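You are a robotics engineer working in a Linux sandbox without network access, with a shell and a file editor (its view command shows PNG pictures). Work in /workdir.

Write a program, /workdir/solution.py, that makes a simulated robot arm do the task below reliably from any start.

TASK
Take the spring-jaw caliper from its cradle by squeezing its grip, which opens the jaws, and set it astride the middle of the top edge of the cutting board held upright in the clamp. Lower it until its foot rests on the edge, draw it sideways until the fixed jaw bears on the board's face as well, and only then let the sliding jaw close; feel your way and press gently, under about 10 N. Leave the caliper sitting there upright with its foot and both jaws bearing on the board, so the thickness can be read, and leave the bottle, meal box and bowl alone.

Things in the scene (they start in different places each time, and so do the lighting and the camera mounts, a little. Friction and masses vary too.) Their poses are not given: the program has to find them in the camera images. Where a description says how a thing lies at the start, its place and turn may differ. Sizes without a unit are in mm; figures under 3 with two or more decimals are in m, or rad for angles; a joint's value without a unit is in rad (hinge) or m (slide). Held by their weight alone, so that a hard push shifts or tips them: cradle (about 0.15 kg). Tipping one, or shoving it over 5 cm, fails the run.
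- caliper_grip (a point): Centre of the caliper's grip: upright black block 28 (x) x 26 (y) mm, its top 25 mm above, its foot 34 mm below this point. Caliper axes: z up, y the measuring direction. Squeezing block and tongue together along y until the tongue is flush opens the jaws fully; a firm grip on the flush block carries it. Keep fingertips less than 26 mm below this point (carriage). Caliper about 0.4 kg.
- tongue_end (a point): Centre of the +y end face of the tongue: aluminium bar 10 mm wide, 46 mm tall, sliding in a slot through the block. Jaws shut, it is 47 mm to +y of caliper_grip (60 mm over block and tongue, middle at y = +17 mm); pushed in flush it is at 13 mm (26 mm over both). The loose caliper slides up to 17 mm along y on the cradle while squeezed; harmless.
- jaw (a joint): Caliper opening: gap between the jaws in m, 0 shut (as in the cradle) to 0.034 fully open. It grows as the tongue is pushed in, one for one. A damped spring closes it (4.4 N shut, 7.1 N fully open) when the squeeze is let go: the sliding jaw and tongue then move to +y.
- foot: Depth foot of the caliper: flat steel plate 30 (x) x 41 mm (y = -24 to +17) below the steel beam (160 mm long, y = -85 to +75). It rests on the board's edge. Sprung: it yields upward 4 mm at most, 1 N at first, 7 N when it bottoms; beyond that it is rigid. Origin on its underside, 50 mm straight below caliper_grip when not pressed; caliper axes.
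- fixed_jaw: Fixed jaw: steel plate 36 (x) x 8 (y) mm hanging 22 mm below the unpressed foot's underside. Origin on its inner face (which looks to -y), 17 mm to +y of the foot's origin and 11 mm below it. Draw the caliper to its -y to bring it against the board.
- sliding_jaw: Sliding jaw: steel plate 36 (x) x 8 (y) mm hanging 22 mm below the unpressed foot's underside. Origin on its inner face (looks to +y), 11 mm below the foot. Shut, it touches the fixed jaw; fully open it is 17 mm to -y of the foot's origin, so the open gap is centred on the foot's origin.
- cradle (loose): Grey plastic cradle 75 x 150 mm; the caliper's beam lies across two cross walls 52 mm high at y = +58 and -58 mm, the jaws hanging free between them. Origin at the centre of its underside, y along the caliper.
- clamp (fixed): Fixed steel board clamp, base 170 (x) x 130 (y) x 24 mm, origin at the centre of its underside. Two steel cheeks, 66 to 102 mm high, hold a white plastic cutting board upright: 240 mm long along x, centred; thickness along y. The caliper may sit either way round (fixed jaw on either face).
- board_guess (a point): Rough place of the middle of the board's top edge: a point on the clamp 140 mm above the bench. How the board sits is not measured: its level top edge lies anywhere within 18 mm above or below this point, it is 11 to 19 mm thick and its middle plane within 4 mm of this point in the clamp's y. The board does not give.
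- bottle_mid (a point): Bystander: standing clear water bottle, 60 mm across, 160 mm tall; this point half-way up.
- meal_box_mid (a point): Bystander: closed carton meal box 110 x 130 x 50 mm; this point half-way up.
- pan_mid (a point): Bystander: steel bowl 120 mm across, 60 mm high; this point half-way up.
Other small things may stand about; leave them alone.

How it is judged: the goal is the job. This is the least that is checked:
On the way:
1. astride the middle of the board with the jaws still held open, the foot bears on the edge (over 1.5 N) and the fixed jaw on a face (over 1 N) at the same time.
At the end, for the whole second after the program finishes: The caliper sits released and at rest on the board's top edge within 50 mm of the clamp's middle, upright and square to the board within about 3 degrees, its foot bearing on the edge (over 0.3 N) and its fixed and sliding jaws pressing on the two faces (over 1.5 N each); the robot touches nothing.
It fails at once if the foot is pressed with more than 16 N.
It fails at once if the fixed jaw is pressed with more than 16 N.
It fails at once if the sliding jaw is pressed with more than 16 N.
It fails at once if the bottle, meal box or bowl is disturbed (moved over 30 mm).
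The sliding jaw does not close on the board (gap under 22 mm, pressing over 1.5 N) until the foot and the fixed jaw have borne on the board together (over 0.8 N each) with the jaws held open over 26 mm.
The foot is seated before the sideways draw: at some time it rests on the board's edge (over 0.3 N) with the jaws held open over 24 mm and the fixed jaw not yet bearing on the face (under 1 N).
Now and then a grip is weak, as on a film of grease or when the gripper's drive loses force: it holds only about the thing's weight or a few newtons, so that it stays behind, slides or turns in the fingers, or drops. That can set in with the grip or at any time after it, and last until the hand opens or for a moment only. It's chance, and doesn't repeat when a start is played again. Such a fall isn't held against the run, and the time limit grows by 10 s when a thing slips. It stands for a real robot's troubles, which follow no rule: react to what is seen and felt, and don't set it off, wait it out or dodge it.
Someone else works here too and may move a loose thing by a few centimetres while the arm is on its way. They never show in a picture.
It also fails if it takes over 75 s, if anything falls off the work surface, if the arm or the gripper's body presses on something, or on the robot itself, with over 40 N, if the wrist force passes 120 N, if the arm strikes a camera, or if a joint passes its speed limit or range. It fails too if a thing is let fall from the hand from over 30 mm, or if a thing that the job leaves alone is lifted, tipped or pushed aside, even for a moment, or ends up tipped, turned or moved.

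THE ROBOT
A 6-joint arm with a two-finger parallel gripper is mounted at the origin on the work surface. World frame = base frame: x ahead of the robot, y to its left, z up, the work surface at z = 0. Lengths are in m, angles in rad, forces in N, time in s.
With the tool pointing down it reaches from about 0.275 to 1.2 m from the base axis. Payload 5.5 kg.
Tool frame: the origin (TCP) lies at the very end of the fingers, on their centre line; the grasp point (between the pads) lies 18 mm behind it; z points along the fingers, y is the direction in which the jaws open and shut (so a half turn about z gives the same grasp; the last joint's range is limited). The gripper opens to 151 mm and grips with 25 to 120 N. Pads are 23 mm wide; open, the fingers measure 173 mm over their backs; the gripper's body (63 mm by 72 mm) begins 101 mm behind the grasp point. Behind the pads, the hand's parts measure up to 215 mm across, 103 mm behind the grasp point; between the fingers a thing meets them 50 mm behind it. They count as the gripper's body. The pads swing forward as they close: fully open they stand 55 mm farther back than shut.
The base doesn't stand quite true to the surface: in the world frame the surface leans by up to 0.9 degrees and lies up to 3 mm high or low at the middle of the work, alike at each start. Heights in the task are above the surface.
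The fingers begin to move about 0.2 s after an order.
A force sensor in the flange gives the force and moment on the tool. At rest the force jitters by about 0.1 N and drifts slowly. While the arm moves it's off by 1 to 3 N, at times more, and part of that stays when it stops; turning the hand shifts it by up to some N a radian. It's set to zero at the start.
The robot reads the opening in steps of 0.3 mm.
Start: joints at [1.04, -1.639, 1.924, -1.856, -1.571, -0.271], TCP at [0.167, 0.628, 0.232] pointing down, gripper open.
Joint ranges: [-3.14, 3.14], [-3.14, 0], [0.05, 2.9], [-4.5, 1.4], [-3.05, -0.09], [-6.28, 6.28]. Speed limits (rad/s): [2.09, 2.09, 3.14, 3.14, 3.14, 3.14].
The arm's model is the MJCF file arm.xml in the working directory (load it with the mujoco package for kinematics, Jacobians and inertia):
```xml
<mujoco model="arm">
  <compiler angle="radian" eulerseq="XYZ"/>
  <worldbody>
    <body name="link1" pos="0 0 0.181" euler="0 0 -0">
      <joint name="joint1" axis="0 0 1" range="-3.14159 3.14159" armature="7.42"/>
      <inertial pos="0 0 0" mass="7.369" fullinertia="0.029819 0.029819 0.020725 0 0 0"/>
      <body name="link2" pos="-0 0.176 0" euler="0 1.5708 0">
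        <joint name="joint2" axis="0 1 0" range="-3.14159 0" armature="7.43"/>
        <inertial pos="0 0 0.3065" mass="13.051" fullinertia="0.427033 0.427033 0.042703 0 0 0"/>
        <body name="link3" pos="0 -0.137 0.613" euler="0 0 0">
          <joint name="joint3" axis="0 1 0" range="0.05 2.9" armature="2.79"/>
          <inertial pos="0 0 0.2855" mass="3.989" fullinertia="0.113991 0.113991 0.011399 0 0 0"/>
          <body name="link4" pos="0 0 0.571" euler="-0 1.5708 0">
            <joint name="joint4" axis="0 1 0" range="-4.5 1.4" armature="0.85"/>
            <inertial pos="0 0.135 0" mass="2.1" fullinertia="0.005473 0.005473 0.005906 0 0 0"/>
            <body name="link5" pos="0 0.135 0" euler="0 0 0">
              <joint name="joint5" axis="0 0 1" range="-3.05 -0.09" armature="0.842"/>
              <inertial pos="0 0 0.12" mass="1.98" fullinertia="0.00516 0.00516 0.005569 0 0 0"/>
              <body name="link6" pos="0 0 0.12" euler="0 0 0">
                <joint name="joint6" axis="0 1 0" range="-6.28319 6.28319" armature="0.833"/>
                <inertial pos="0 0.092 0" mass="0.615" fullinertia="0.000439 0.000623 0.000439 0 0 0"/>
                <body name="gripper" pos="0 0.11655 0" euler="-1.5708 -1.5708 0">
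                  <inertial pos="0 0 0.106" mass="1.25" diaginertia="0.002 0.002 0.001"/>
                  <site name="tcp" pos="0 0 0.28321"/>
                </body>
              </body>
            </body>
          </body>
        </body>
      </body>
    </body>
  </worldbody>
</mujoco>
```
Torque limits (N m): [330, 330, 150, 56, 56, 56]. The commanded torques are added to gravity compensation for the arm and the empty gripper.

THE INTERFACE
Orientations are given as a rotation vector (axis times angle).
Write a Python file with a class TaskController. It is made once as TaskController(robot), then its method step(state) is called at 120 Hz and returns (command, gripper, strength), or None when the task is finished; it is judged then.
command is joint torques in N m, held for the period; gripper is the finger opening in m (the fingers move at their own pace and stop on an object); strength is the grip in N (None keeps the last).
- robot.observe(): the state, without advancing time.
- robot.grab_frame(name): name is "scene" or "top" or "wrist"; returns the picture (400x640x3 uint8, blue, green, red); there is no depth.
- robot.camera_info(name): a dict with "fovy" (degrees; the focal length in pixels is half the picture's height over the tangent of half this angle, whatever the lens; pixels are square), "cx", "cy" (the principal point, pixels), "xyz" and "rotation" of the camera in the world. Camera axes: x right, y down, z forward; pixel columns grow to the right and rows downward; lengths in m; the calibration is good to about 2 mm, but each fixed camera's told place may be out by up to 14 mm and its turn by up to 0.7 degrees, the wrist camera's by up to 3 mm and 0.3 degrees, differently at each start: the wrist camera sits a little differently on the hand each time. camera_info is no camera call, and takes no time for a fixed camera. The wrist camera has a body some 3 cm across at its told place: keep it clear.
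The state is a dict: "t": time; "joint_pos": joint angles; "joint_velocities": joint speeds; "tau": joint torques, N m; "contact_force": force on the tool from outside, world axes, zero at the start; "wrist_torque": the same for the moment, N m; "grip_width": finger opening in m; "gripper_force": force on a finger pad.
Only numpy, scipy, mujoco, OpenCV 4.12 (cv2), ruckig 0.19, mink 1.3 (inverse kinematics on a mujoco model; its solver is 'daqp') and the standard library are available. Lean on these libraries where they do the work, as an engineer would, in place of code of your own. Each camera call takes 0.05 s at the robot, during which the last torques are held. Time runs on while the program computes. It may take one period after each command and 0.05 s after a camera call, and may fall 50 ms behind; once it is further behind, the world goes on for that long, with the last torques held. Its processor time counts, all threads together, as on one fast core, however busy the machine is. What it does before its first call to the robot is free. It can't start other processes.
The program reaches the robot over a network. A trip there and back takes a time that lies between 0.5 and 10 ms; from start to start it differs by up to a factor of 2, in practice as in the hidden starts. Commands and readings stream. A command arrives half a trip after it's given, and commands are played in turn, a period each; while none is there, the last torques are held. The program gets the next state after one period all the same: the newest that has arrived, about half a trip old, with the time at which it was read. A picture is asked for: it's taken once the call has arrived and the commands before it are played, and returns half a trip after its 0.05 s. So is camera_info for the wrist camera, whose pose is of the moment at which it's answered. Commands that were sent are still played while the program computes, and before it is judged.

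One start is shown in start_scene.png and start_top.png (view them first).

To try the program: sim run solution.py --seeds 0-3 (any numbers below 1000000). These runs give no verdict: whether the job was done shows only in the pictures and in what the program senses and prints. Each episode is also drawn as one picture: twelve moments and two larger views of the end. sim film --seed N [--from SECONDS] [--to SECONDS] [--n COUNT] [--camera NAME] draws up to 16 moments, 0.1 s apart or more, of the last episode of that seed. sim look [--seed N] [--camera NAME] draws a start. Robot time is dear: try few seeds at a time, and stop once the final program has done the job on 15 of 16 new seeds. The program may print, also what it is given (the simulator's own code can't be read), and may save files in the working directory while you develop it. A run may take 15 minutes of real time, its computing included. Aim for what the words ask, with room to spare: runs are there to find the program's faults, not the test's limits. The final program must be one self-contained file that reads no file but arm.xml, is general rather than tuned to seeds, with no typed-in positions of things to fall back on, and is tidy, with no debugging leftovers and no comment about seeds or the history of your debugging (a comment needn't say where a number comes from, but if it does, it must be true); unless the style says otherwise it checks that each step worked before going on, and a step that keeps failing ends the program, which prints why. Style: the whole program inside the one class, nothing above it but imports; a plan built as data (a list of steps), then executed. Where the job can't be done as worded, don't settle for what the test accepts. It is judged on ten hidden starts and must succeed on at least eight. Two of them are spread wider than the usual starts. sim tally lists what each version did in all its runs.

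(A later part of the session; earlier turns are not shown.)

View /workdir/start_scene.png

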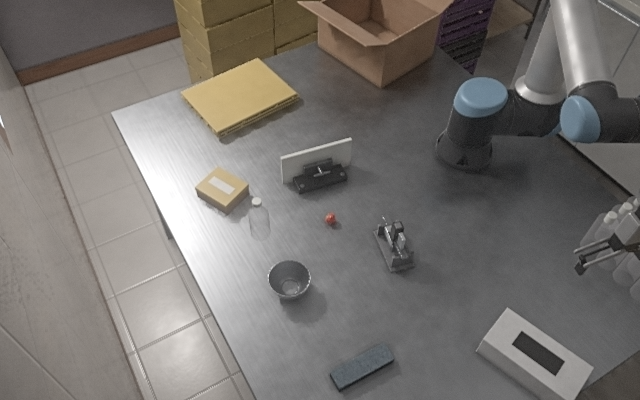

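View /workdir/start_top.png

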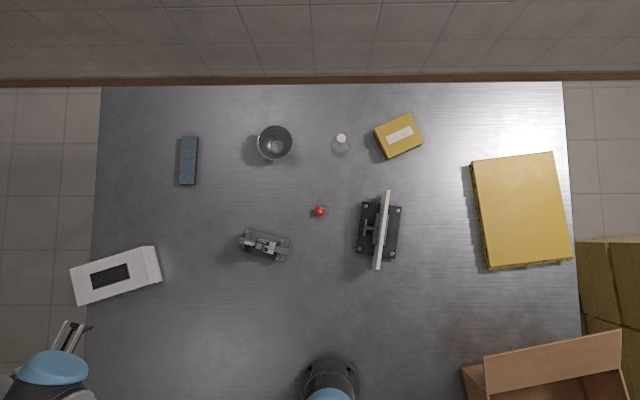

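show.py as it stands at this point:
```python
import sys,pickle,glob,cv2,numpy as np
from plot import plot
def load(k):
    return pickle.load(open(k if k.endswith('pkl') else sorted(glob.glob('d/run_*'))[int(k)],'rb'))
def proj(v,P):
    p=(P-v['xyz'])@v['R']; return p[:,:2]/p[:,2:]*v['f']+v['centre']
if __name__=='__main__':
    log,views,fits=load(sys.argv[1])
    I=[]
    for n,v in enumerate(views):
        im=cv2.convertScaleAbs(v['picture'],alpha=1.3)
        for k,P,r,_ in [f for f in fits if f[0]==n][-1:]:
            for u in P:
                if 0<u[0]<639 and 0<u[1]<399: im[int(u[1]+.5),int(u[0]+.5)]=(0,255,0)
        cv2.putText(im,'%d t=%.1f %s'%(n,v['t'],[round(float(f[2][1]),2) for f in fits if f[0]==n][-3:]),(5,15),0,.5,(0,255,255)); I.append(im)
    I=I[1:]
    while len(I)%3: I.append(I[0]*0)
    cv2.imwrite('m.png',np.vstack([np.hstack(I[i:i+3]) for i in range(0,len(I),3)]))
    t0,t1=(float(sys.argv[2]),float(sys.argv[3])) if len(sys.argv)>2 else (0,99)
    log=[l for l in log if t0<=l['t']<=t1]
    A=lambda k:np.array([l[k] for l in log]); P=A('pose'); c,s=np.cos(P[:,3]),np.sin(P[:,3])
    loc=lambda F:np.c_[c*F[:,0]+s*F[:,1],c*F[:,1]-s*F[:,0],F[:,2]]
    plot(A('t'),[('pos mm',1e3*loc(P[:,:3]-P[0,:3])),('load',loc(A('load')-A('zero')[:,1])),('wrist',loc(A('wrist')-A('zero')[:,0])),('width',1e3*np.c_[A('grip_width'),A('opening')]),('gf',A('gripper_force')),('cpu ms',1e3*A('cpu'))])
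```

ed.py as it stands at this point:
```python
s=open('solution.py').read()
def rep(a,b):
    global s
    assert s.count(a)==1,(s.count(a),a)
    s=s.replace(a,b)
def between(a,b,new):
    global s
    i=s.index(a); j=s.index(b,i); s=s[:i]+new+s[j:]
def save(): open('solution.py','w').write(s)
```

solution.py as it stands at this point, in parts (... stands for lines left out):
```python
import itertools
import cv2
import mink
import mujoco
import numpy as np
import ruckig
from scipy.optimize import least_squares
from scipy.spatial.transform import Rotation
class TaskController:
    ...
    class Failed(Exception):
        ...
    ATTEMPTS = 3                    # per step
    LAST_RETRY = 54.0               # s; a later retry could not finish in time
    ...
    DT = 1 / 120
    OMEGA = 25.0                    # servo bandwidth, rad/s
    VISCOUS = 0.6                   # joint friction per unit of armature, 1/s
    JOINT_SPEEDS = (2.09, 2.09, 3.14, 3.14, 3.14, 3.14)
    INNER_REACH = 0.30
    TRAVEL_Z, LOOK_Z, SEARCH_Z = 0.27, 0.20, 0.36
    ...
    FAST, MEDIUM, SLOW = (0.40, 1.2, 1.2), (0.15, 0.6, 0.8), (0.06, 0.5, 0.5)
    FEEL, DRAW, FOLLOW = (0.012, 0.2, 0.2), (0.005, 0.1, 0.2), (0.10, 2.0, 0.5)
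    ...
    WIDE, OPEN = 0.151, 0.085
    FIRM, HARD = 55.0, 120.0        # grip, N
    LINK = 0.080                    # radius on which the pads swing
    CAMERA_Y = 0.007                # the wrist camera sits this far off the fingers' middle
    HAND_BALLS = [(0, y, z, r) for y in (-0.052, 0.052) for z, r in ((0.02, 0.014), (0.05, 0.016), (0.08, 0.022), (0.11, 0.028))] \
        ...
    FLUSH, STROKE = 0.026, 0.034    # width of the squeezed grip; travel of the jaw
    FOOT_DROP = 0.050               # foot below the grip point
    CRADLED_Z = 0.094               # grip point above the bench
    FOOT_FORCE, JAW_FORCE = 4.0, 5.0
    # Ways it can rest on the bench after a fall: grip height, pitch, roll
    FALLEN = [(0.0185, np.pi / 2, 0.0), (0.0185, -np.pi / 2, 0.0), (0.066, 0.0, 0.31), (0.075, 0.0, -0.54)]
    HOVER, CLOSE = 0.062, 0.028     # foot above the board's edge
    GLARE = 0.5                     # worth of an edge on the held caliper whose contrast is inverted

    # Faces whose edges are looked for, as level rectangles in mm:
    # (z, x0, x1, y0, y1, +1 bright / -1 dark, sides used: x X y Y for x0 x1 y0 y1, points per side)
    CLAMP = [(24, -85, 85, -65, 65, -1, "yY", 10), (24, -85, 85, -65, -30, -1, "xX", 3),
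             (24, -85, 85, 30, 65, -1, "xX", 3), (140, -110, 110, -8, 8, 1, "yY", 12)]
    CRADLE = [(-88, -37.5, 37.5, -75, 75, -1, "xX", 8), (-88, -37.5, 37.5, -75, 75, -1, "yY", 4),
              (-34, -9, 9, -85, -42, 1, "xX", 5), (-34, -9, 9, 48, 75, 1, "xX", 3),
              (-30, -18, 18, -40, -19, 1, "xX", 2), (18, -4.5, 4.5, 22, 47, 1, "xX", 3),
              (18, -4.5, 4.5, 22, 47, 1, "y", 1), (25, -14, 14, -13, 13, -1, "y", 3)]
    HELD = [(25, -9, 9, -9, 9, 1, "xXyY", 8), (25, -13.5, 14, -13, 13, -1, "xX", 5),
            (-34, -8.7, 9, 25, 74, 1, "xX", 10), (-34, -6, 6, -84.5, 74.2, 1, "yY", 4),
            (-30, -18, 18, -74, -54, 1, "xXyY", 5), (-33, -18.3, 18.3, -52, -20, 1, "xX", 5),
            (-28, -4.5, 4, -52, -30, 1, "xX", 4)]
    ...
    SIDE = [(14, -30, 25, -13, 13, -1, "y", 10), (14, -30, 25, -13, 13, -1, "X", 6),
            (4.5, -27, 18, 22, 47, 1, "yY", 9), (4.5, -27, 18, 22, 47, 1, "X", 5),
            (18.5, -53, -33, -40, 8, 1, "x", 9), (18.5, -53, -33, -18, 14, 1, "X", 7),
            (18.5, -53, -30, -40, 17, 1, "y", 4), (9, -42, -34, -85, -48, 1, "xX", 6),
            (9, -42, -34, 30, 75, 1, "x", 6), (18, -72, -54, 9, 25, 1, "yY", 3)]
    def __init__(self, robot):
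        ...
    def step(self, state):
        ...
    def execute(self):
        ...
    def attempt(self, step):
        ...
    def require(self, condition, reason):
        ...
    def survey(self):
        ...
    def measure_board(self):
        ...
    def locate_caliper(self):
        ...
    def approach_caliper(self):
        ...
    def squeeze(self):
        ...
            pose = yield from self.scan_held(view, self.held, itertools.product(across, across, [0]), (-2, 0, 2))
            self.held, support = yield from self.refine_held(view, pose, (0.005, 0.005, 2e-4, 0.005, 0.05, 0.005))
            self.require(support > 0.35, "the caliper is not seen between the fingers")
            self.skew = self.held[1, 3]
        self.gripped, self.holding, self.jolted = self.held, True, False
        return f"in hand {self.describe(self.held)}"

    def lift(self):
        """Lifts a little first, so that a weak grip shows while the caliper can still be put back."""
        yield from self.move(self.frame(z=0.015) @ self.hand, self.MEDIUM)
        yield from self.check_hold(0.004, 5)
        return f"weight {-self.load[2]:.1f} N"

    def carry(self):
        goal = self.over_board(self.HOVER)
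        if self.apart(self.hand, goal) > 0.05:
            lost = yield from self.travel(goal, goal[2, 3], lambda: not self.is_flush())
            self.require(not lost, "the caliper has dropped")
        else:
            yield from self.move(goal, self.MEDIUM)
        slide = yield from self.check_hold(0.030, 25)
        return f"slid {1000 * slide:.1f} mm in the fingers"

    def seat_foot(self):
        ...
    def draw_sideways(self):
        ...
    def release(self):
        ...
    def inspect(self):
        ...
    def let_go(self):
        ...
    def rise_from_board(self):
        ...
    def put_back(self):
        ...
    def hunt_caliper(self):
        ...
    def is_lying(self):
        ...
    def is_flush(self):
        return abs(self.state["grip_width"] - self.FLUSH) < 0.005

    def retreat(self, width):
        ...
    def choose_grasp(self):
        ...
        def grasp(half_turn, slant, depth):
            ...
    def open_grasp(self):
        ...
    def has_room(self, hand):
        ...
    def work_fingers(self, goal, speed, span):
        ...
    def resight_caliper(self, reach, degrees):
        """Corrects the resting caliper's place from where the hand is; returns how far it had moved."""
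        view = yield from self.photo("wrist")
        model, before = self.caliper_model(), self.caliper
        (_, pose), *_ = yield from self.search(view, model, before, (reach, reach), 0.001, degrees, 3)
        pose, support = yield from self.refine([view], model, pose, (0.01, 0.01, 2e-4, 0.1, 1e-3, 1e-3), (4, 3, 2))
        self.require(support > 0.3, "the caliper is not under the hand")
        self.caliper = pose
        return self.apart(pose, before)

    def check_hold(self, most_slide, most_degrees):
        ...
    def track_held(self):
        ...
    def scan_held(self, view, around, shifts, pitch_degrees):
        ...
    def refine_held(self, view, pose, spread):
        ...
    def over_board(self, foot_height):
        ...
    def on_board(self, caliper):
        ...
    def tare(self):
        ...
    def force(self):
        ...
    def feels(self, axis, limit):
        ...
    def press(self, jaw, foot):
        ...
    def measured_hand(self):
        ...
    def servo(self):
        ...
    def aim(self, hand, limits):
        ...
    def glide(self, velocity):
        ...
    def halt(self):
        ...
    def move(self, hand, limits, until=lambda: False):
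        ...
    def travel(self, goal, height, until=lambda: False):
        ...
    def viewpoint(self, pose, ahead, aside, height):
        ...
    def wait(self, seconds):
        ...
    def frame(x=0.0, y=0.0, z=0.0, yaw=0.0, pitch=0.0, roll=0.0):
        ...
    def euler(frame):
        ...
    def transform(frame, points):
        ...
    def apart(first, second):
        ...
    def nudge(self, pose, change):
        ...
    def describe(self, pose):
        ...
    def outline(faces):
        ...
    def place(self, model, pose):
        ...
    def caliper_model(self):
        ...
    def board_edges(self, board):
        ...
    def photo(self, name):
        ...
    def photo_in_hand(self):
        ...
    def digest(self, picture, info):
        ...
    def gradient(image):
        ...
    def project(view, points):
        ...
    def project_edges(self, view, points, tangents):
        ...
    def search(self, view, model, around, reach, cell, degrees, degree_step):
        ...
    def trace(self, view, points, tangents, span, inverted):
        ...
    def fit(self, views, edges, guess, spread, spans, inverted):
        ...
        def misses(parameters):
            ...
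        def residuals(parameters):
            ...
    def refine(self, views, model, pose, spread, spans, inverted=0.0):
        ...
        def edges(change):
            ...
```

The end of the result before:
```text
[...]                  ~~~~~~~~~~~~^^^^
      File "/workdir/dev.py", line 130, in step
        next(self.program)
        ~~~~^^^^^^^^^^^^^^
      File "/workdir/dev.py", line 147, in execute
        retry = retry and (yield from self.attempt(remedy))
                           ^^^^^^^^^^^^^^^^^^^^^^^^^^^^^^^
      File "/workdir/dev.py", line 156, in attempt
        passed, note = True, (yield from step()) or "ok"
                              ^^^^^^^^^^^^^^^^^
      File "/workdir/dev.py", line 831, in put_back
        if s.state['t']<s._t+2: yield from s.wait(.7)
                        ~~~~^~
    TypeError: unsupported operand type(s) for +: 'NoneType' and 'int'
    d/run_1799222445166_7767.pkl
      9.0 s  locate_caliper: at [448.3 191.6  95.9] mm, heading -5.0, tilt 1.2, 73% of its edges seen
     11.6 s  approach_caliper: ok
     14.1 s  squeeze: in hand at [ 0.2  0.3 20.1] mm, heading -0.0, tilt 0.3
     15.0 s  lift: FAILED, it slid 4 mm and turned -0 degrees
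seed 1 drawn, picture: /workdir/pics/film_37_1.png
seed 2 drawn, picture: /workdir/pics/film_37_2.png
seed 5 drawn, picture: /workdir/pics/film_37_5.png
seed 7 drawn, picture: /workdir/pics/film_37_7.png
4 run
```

```bash
cd /workdir; python show.py d/run_1799222445166_7767.pkl 13 15.1; python - <<'E'
from show import *
out=[]
for fn,ts in (('d/run_1799222445166_0614.pkl',(20.8,24.9)),('d/run_1799222445161_1327.pkl',(20.8,25.7)),('d/run_1799222445160_3822.pkl',(27.7,28.8,30.9)),('d/run_1799222445166_7767.pkl',(14,14.7))):
  log,views,fits=load(fn)
  for t in ts:
    n=int(np.argmin([abs(v['t']-t) for v in views])); v=views[n]; im=cv2.convertScaleAbs(v['picture'],alpha=1.3)
    for f in [f for f in fits if f[0]==n][-1:]:
        print(t,f[2])
        for u in f[1]: cv2.circle(im,(int(u[0]+.5),int(u[1]+.5)),0,(0,255,0))
    out.append(im)
cv2.imwrite('m.png',np.vstack([np.hstack(out[i:i+3]) for i in (0,3,6)]))
E
```

View /workdir/m.png

View /workdir/m2.png

```text
24.9 (array([ 6.38105677e-06, -2.71548087e-04,  2.49668367e-03,  3.99995449e-04,
       -2.27714969e-02,  1.19404746e-02]), np.float64(0.8072289156626506))
25.7 (array([-2.09563140e-04,  8.19115501e-05,  1.71212330e-03, -6.97205417e-04,
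        1.37476983e-02,  1.23132791e-02]), np.float64(0.7590361445783133))
27.7 (array([-1.88290779e-05, -8.83408725e-05,  4.89516971e-04, -1.74317535e-04,
        6.85596158e-04, -1.47819917e-04]), np.float64(0.9368932038834952))
28.8 (array([ 3.02497156e-04, -6.08213638e-04, -2.05102294e-05, -5.10679224e-03,
        1.04908226e-04,  1.90334404e-04]), np.float64(0.7572815533980582))
30.9 (array([ 1.27567542e-03, -9.69986150e-04, -6.88040078e-06,  2.11446178e-02,
       -1.50890630e-05,  4.78283422e-05]), np.float64(0.32038834951456313))
14 (array([-3.02184417e-04,  2.97607001e-04, -3.77047823e-06, -5.58500743e-04,
        5.62865864e-03, -2.19478220e-03]), np.float64(0.6388888888888888))
14.7 (array([-1.98181454e-04, -4.87538365e-05, -3.30065522e-04,  1.69572601e-03,
       -9.25500383e-04,  9.04685013e-04]), np.float64(0.8518518518518519))
```

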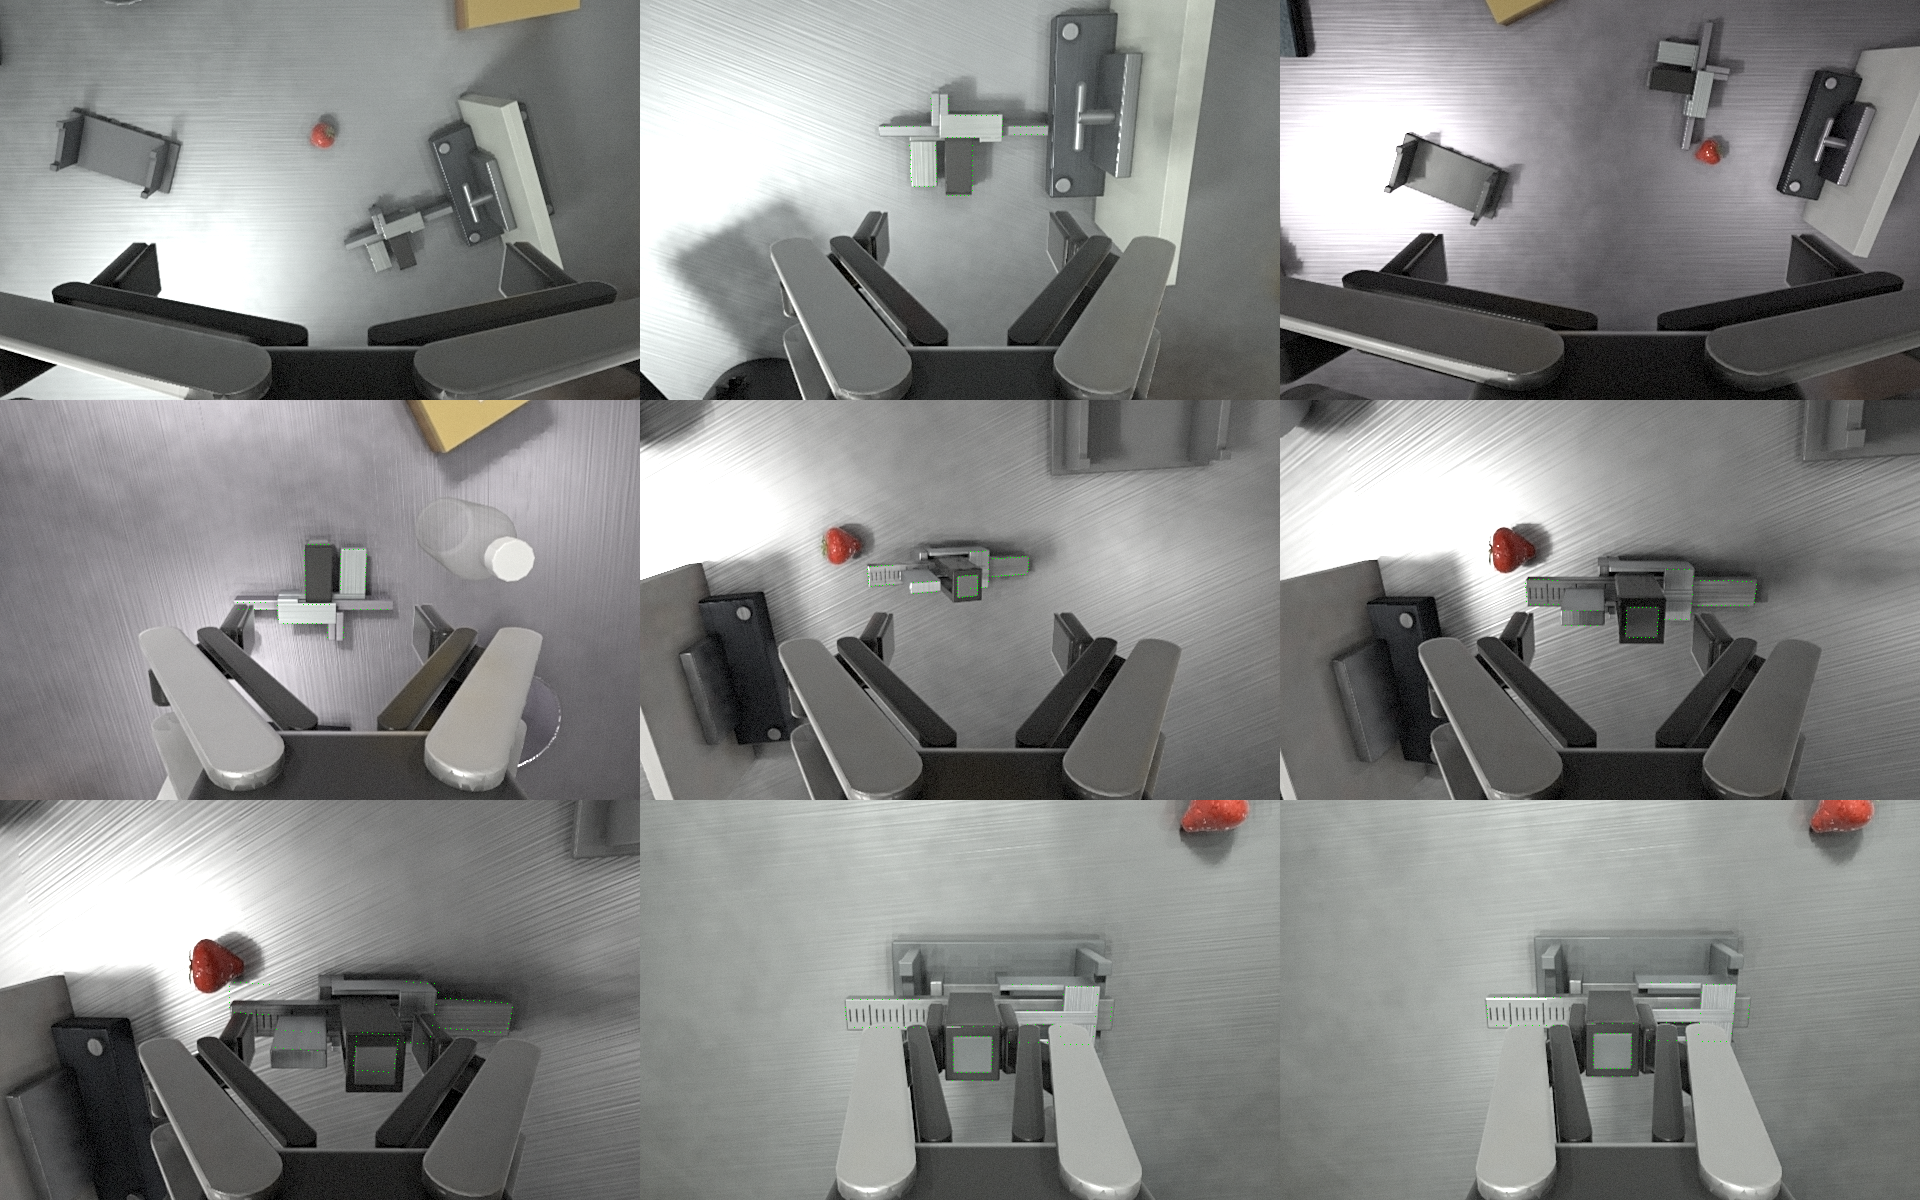

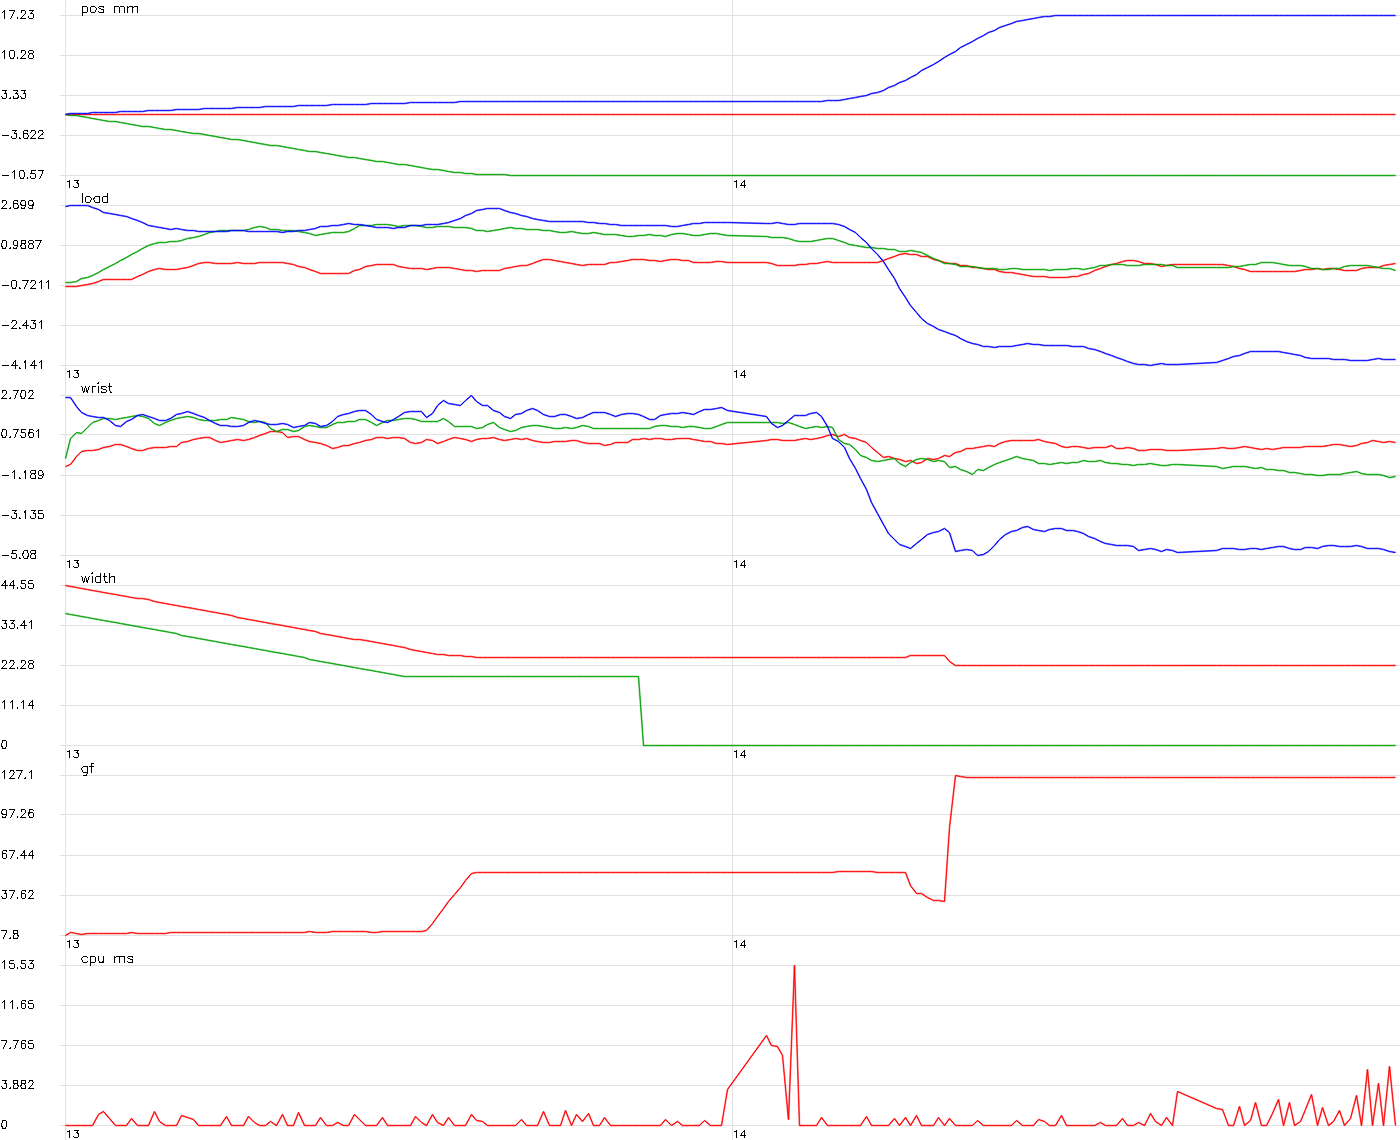

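```bash
cd /workdir; python - <<'E'
from ed import *
rep('''        return abs(self.state["grip_width"] - self.FLUSH) < 0.005''','''        """Whether the fingers hold the block with the tongue pushed in; a hard grip sinks into the pads."""
        return self.FLUSH / 2 < self.state["grip_width"] < self.FLUSH + 0.004''')
between("    def lift(self)","    def carry(self)",'''    def lift(self):
        """Lifts a little first, so that a weak grip shows while the caliper can still be put back."""
        slide = 0.0
        for _ in range(2):
            yield from self.move(self.frame(z=0.014) @ self.hand, self.FAST)
            before, slide = slide, (yield from self.check_hold(0.010, 8))
            if slide - before < 0.001:
                return f"weight {-self.load[2]:.1f} N, slid {1000 * slide:.1f} mm"
        raise self.Failed("it keeps sliding in the fingers")

''')
between("        (_, pose), *_ = yield from self.search(view, model, before","        self.require(support > 0.3,",'''        (_, pose), *_ = yield from self.search(view, model, before, (reach, reach), 0.001, degrees, 3)
        spread = (0.01, 0.01, 2e-4, 0.1, 1e-3, 1e-3)
        moved = yield from self.refine([view], model, pose, spread, (4, 3, 2), self.GLARE)
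        stayed = yield from self.refine([view], model, before, spread, (4, 3, 2), self.GLARE)
        pose, support = moved if moved[1] > stayed[1] + 0.08 else stayed
''')
rep("an edge on the held caliper whose contrast","an edge seen close up whose contrast")
save()
E
sed -i 's/if s.state\[.t.\]<s._t+2:/if s._t and s.state["t"]<s._t+2:/' drop.txt; cat solution.py dev.txt drop.txt > dev.py; sim run dev.py --seeds 2,7,8,10 | grep -v -e survey -e measure_b -e let_go
```

```text
seed 2: ran (51.51 s, 0.28 s of it while the program computed)
  peaks (forces smoothed over 0.04 s; joint_speed as a share of its limit): {'wrist_N': 44.05, 'joint_speed': 0.4}
  printed:
    d/run_1799222531859_3822.pkl
      8.5 s  locate_caliper: at [ 549.8 -201.1   90.1] mm, heading -22.7, tilt 0.8, 93% of its edges seen
     11.2 s  approach_caliper: ok
     13.7 s  squeeze: in hand at [ 0.1 -1.  20.1] mm, heading -0.0, tilt 0.2
     14.5 s  lift: weight 4.4 N, slid 0.0 mm
     16.3 s  carry: FAILED, the caliper has dropped
     17.0 s  put_back: nothing left in the hand
     24.6 s  hunt_caliper: at [495. -97.  66.] mm, heading -16.0, tilt 17.8, match 0.59
     27.6 s  locate_caliper: at [494.  -96.5  63. ] mm, heading -14.5, tilt 17.7, 90% of its edges seen
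     30.9 s  approach_caliper: ok
     33.4 s  squeeze: in hand at [-2.1 -1.2 20.1] mm, heading 0.0, tilt 0.4
     34.2 s  lift: weight 4.5 N, slid 0.0 mm
     37.0 s  carry: slid 0.0 mm in the fingers
     42.2 s  seat_foot: foot at -5.7 mm, pressing 3.9 N
     45.1 s  draw_sideways: drawn 10.9 mm, jaw 5.0 N, foot 4.0 N
     48.3 s  release: ok
     50.0 s  inspect: off the ideal seat by [ 2.3 -0.5  1.9] mm, [0.3 0.3 0.3] degrees
    Done: the caliper sits on the board.
seed 7: ran (59.28 s, 0.33 s of it while the program computed)
  peaks (forces smoothed over 0.04 s; joint_speed as a share of its limit): {'wrist_N': 101.47, 'joint_speed': 0.54}
  printed:
    d/run_1799222531848_7767.pkl
      9.0 s  locate_caliper: at [448.3 191.6  95.9] mm, heading -5.0, tilt 1.2, 73% of its edges seen
     11.7 s  approach_caliper: ok
     14.2 s  squeeze: in hand at [ 0.2  0.2 20.1] mm, heading 0.0, tilt 0.4
     15.0 s  lift: weight 3.7 N, slid 0.0 mm
     16.9 s  carry: FAILED, the caliper has dropped
     17.6 s  put_back: nothing left in the hand
     21.9 s  hunt_caliper: at [ 501.8 -135.6   66. ] mm, heading -28.0, tilt 17.8, match 0.48
     24.9 s  locate_caliper: at [ 500.2 -135.4   63.3] mm, heading -26.3, tilt 17.4, 71% of its edges seen
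     28.2 s  approach_caliper: ok
     30.5 s  squeeze: FAILED, the fingers stopped at 31 mm
     35.4 s  locate_caliper: at [ 496.7 -135.1   63.5] mm, heading -24.2, tilt 17.5, 69% of its edges seen
     38.8 s  approach_caliper: ok
     41.3 s  squeeze: in hand at [-1.5  0.2 20.1] mm, heading -0.1, tilt 1.8
     42.1 s  lift: weight 3.8 N, slid 0.0 mm
     44.4 s  carry: slid 0.0 mm in the fingers
     49.5 s  seat_foot: foot at -4.2 mm, pressing 4.0 N
     52.7 s  draw_sideways: drawn 12.1 mm, jaw 5.0 N, foot 4.0 N
     55.9 s  release: ok
     57.6 s  inspect: off the ideal seat by [-0.4 -0.3  2.3] mm, [-0.2  0.1  0.5] degrees
    Done: the caliper sits on the board.
seed 8: ran (30.97 s, 0.16 s of it while the program computed)
  peaks (forces smoothed over 0.04 s; joint_speed as a share of its limit): {'wrist_N': 6.61, 'joint_speed': 0.47}
  printed:
    d/run_1799222531851_7276.pkl
      8.2 s  locate_caliper: at [ 533.4 -151.6   92.3] mm, heading 15.0, tilt 1.3, 79% of its edges seen
     10.8 s  approach_caliper: ok
     13.3 s  squeeze: in hand at [ 0.2  0.1 20.1] mm, heading 0.1, tilt 0.3
     14.1 s  lift: weight 3.9 N, slid 0.0 mm
     15.8 s  carry: FAILED, the caliper has dropped
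     16.5 s  put_back: nothing left in the hand
     20.8 s  hunt_caliper: at [593.  -10.8  18.5] mm, heading 52.0, tilt 90.0, match 0.71
     23.4 s  locate_caliper: at [593.8 -10.9  16.1] mm, heading 53.1, tilt 92.3, 82% of its edges seen
     23.4 s  approach_caliper: FAILED, no room for the hand where the caliper lies
     26.4 s  locate_caliper: at [593.3 -11.3  14.3] mm, heading 53.0, tilt 93.1, 81% of its edges seen
     26.4 s  approach_caliper: FAILED, no room for the hand where the caliper lies
     29.5 s  locate_caliper: at [593.7 -10.9  15.8] mm, heading 53.2, tilt 92.8, 86% of its edges seen
     29.5 s  approach_caliper: FAILED, no room for the hand where the caliper lies
    Giving up: approach_caliper failed 3 time(s) and cannot be put right.
seed 10: ran (49.04 s, 0.21 s of it while the program computed)
  peaks (forces smoothed over 0.04 s; joint_speed as a share of its limit): {'wrist_N': 7.26, 'joint_speed': 0.73}
  printed:
    d/run_1799222531854_0672.pkl
      8.6 s  locate_caliper: at [ 426.2 -301.5   88.6] mm, heading -5.2, tilt 0.6, 88% of its edges seen
     11.2 s  approach_caliper: ok
     13.7 s  squeeze: in hand at [ 0.3  1.6 20.1] mm, heading 0.1, tilt 0.2
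     14.5 s  lift: weight 3.9 N, slid 0.0 mm
     16.4 s  carry: FAILED, the caliper has dropped
     17.1 s  put_back: nothing left in the hand
     21.4 s  hunt_caliper: at [ 391.4 -130.7   18.5] mm, heading 40.0, tilt 90.0, match 0.75
     24.4 s  locate_caliper: at [ 388.7 -132.5   11.7] mm, heading 39.0, tilt 91.5, 84% of its edges seen
     27.8 s  approach_caliper: ok
     30.1 s  squeeze: in hand at [0.  1.6 8.1] mm, heading 0.0, tilt 50.0
     30.7 s  lift: weight 4.1 N, slid 0.0 mm
     34.4 s  carry: slid 0.0 mm in the fingers
     38.6 s  seat_foot: foot at 1.3 mm, pressing 4.1 N
     41.5 s  draw_sideways: drawn 10.7 mm, jaw 5.1 N, foot 4.0 N
     44.5 s  release: ok
     47.5 s  inspect: off the ideal seat by [2.4 0.  1.2] mm, [0.4 0.9 1.3] degrees
    Done: the caliper sits on the board.
seed 2 drawn, picture: /workdir/pics/film_41_2.png
seed 7 drawn, picture: /workdir/pics/film_41_7.png
seed 8 drawn, picture: /workdir/pics/film_41_8.png
seed 10 drawn, picture: /workdir/pics/film_41_10.png
4 run
```

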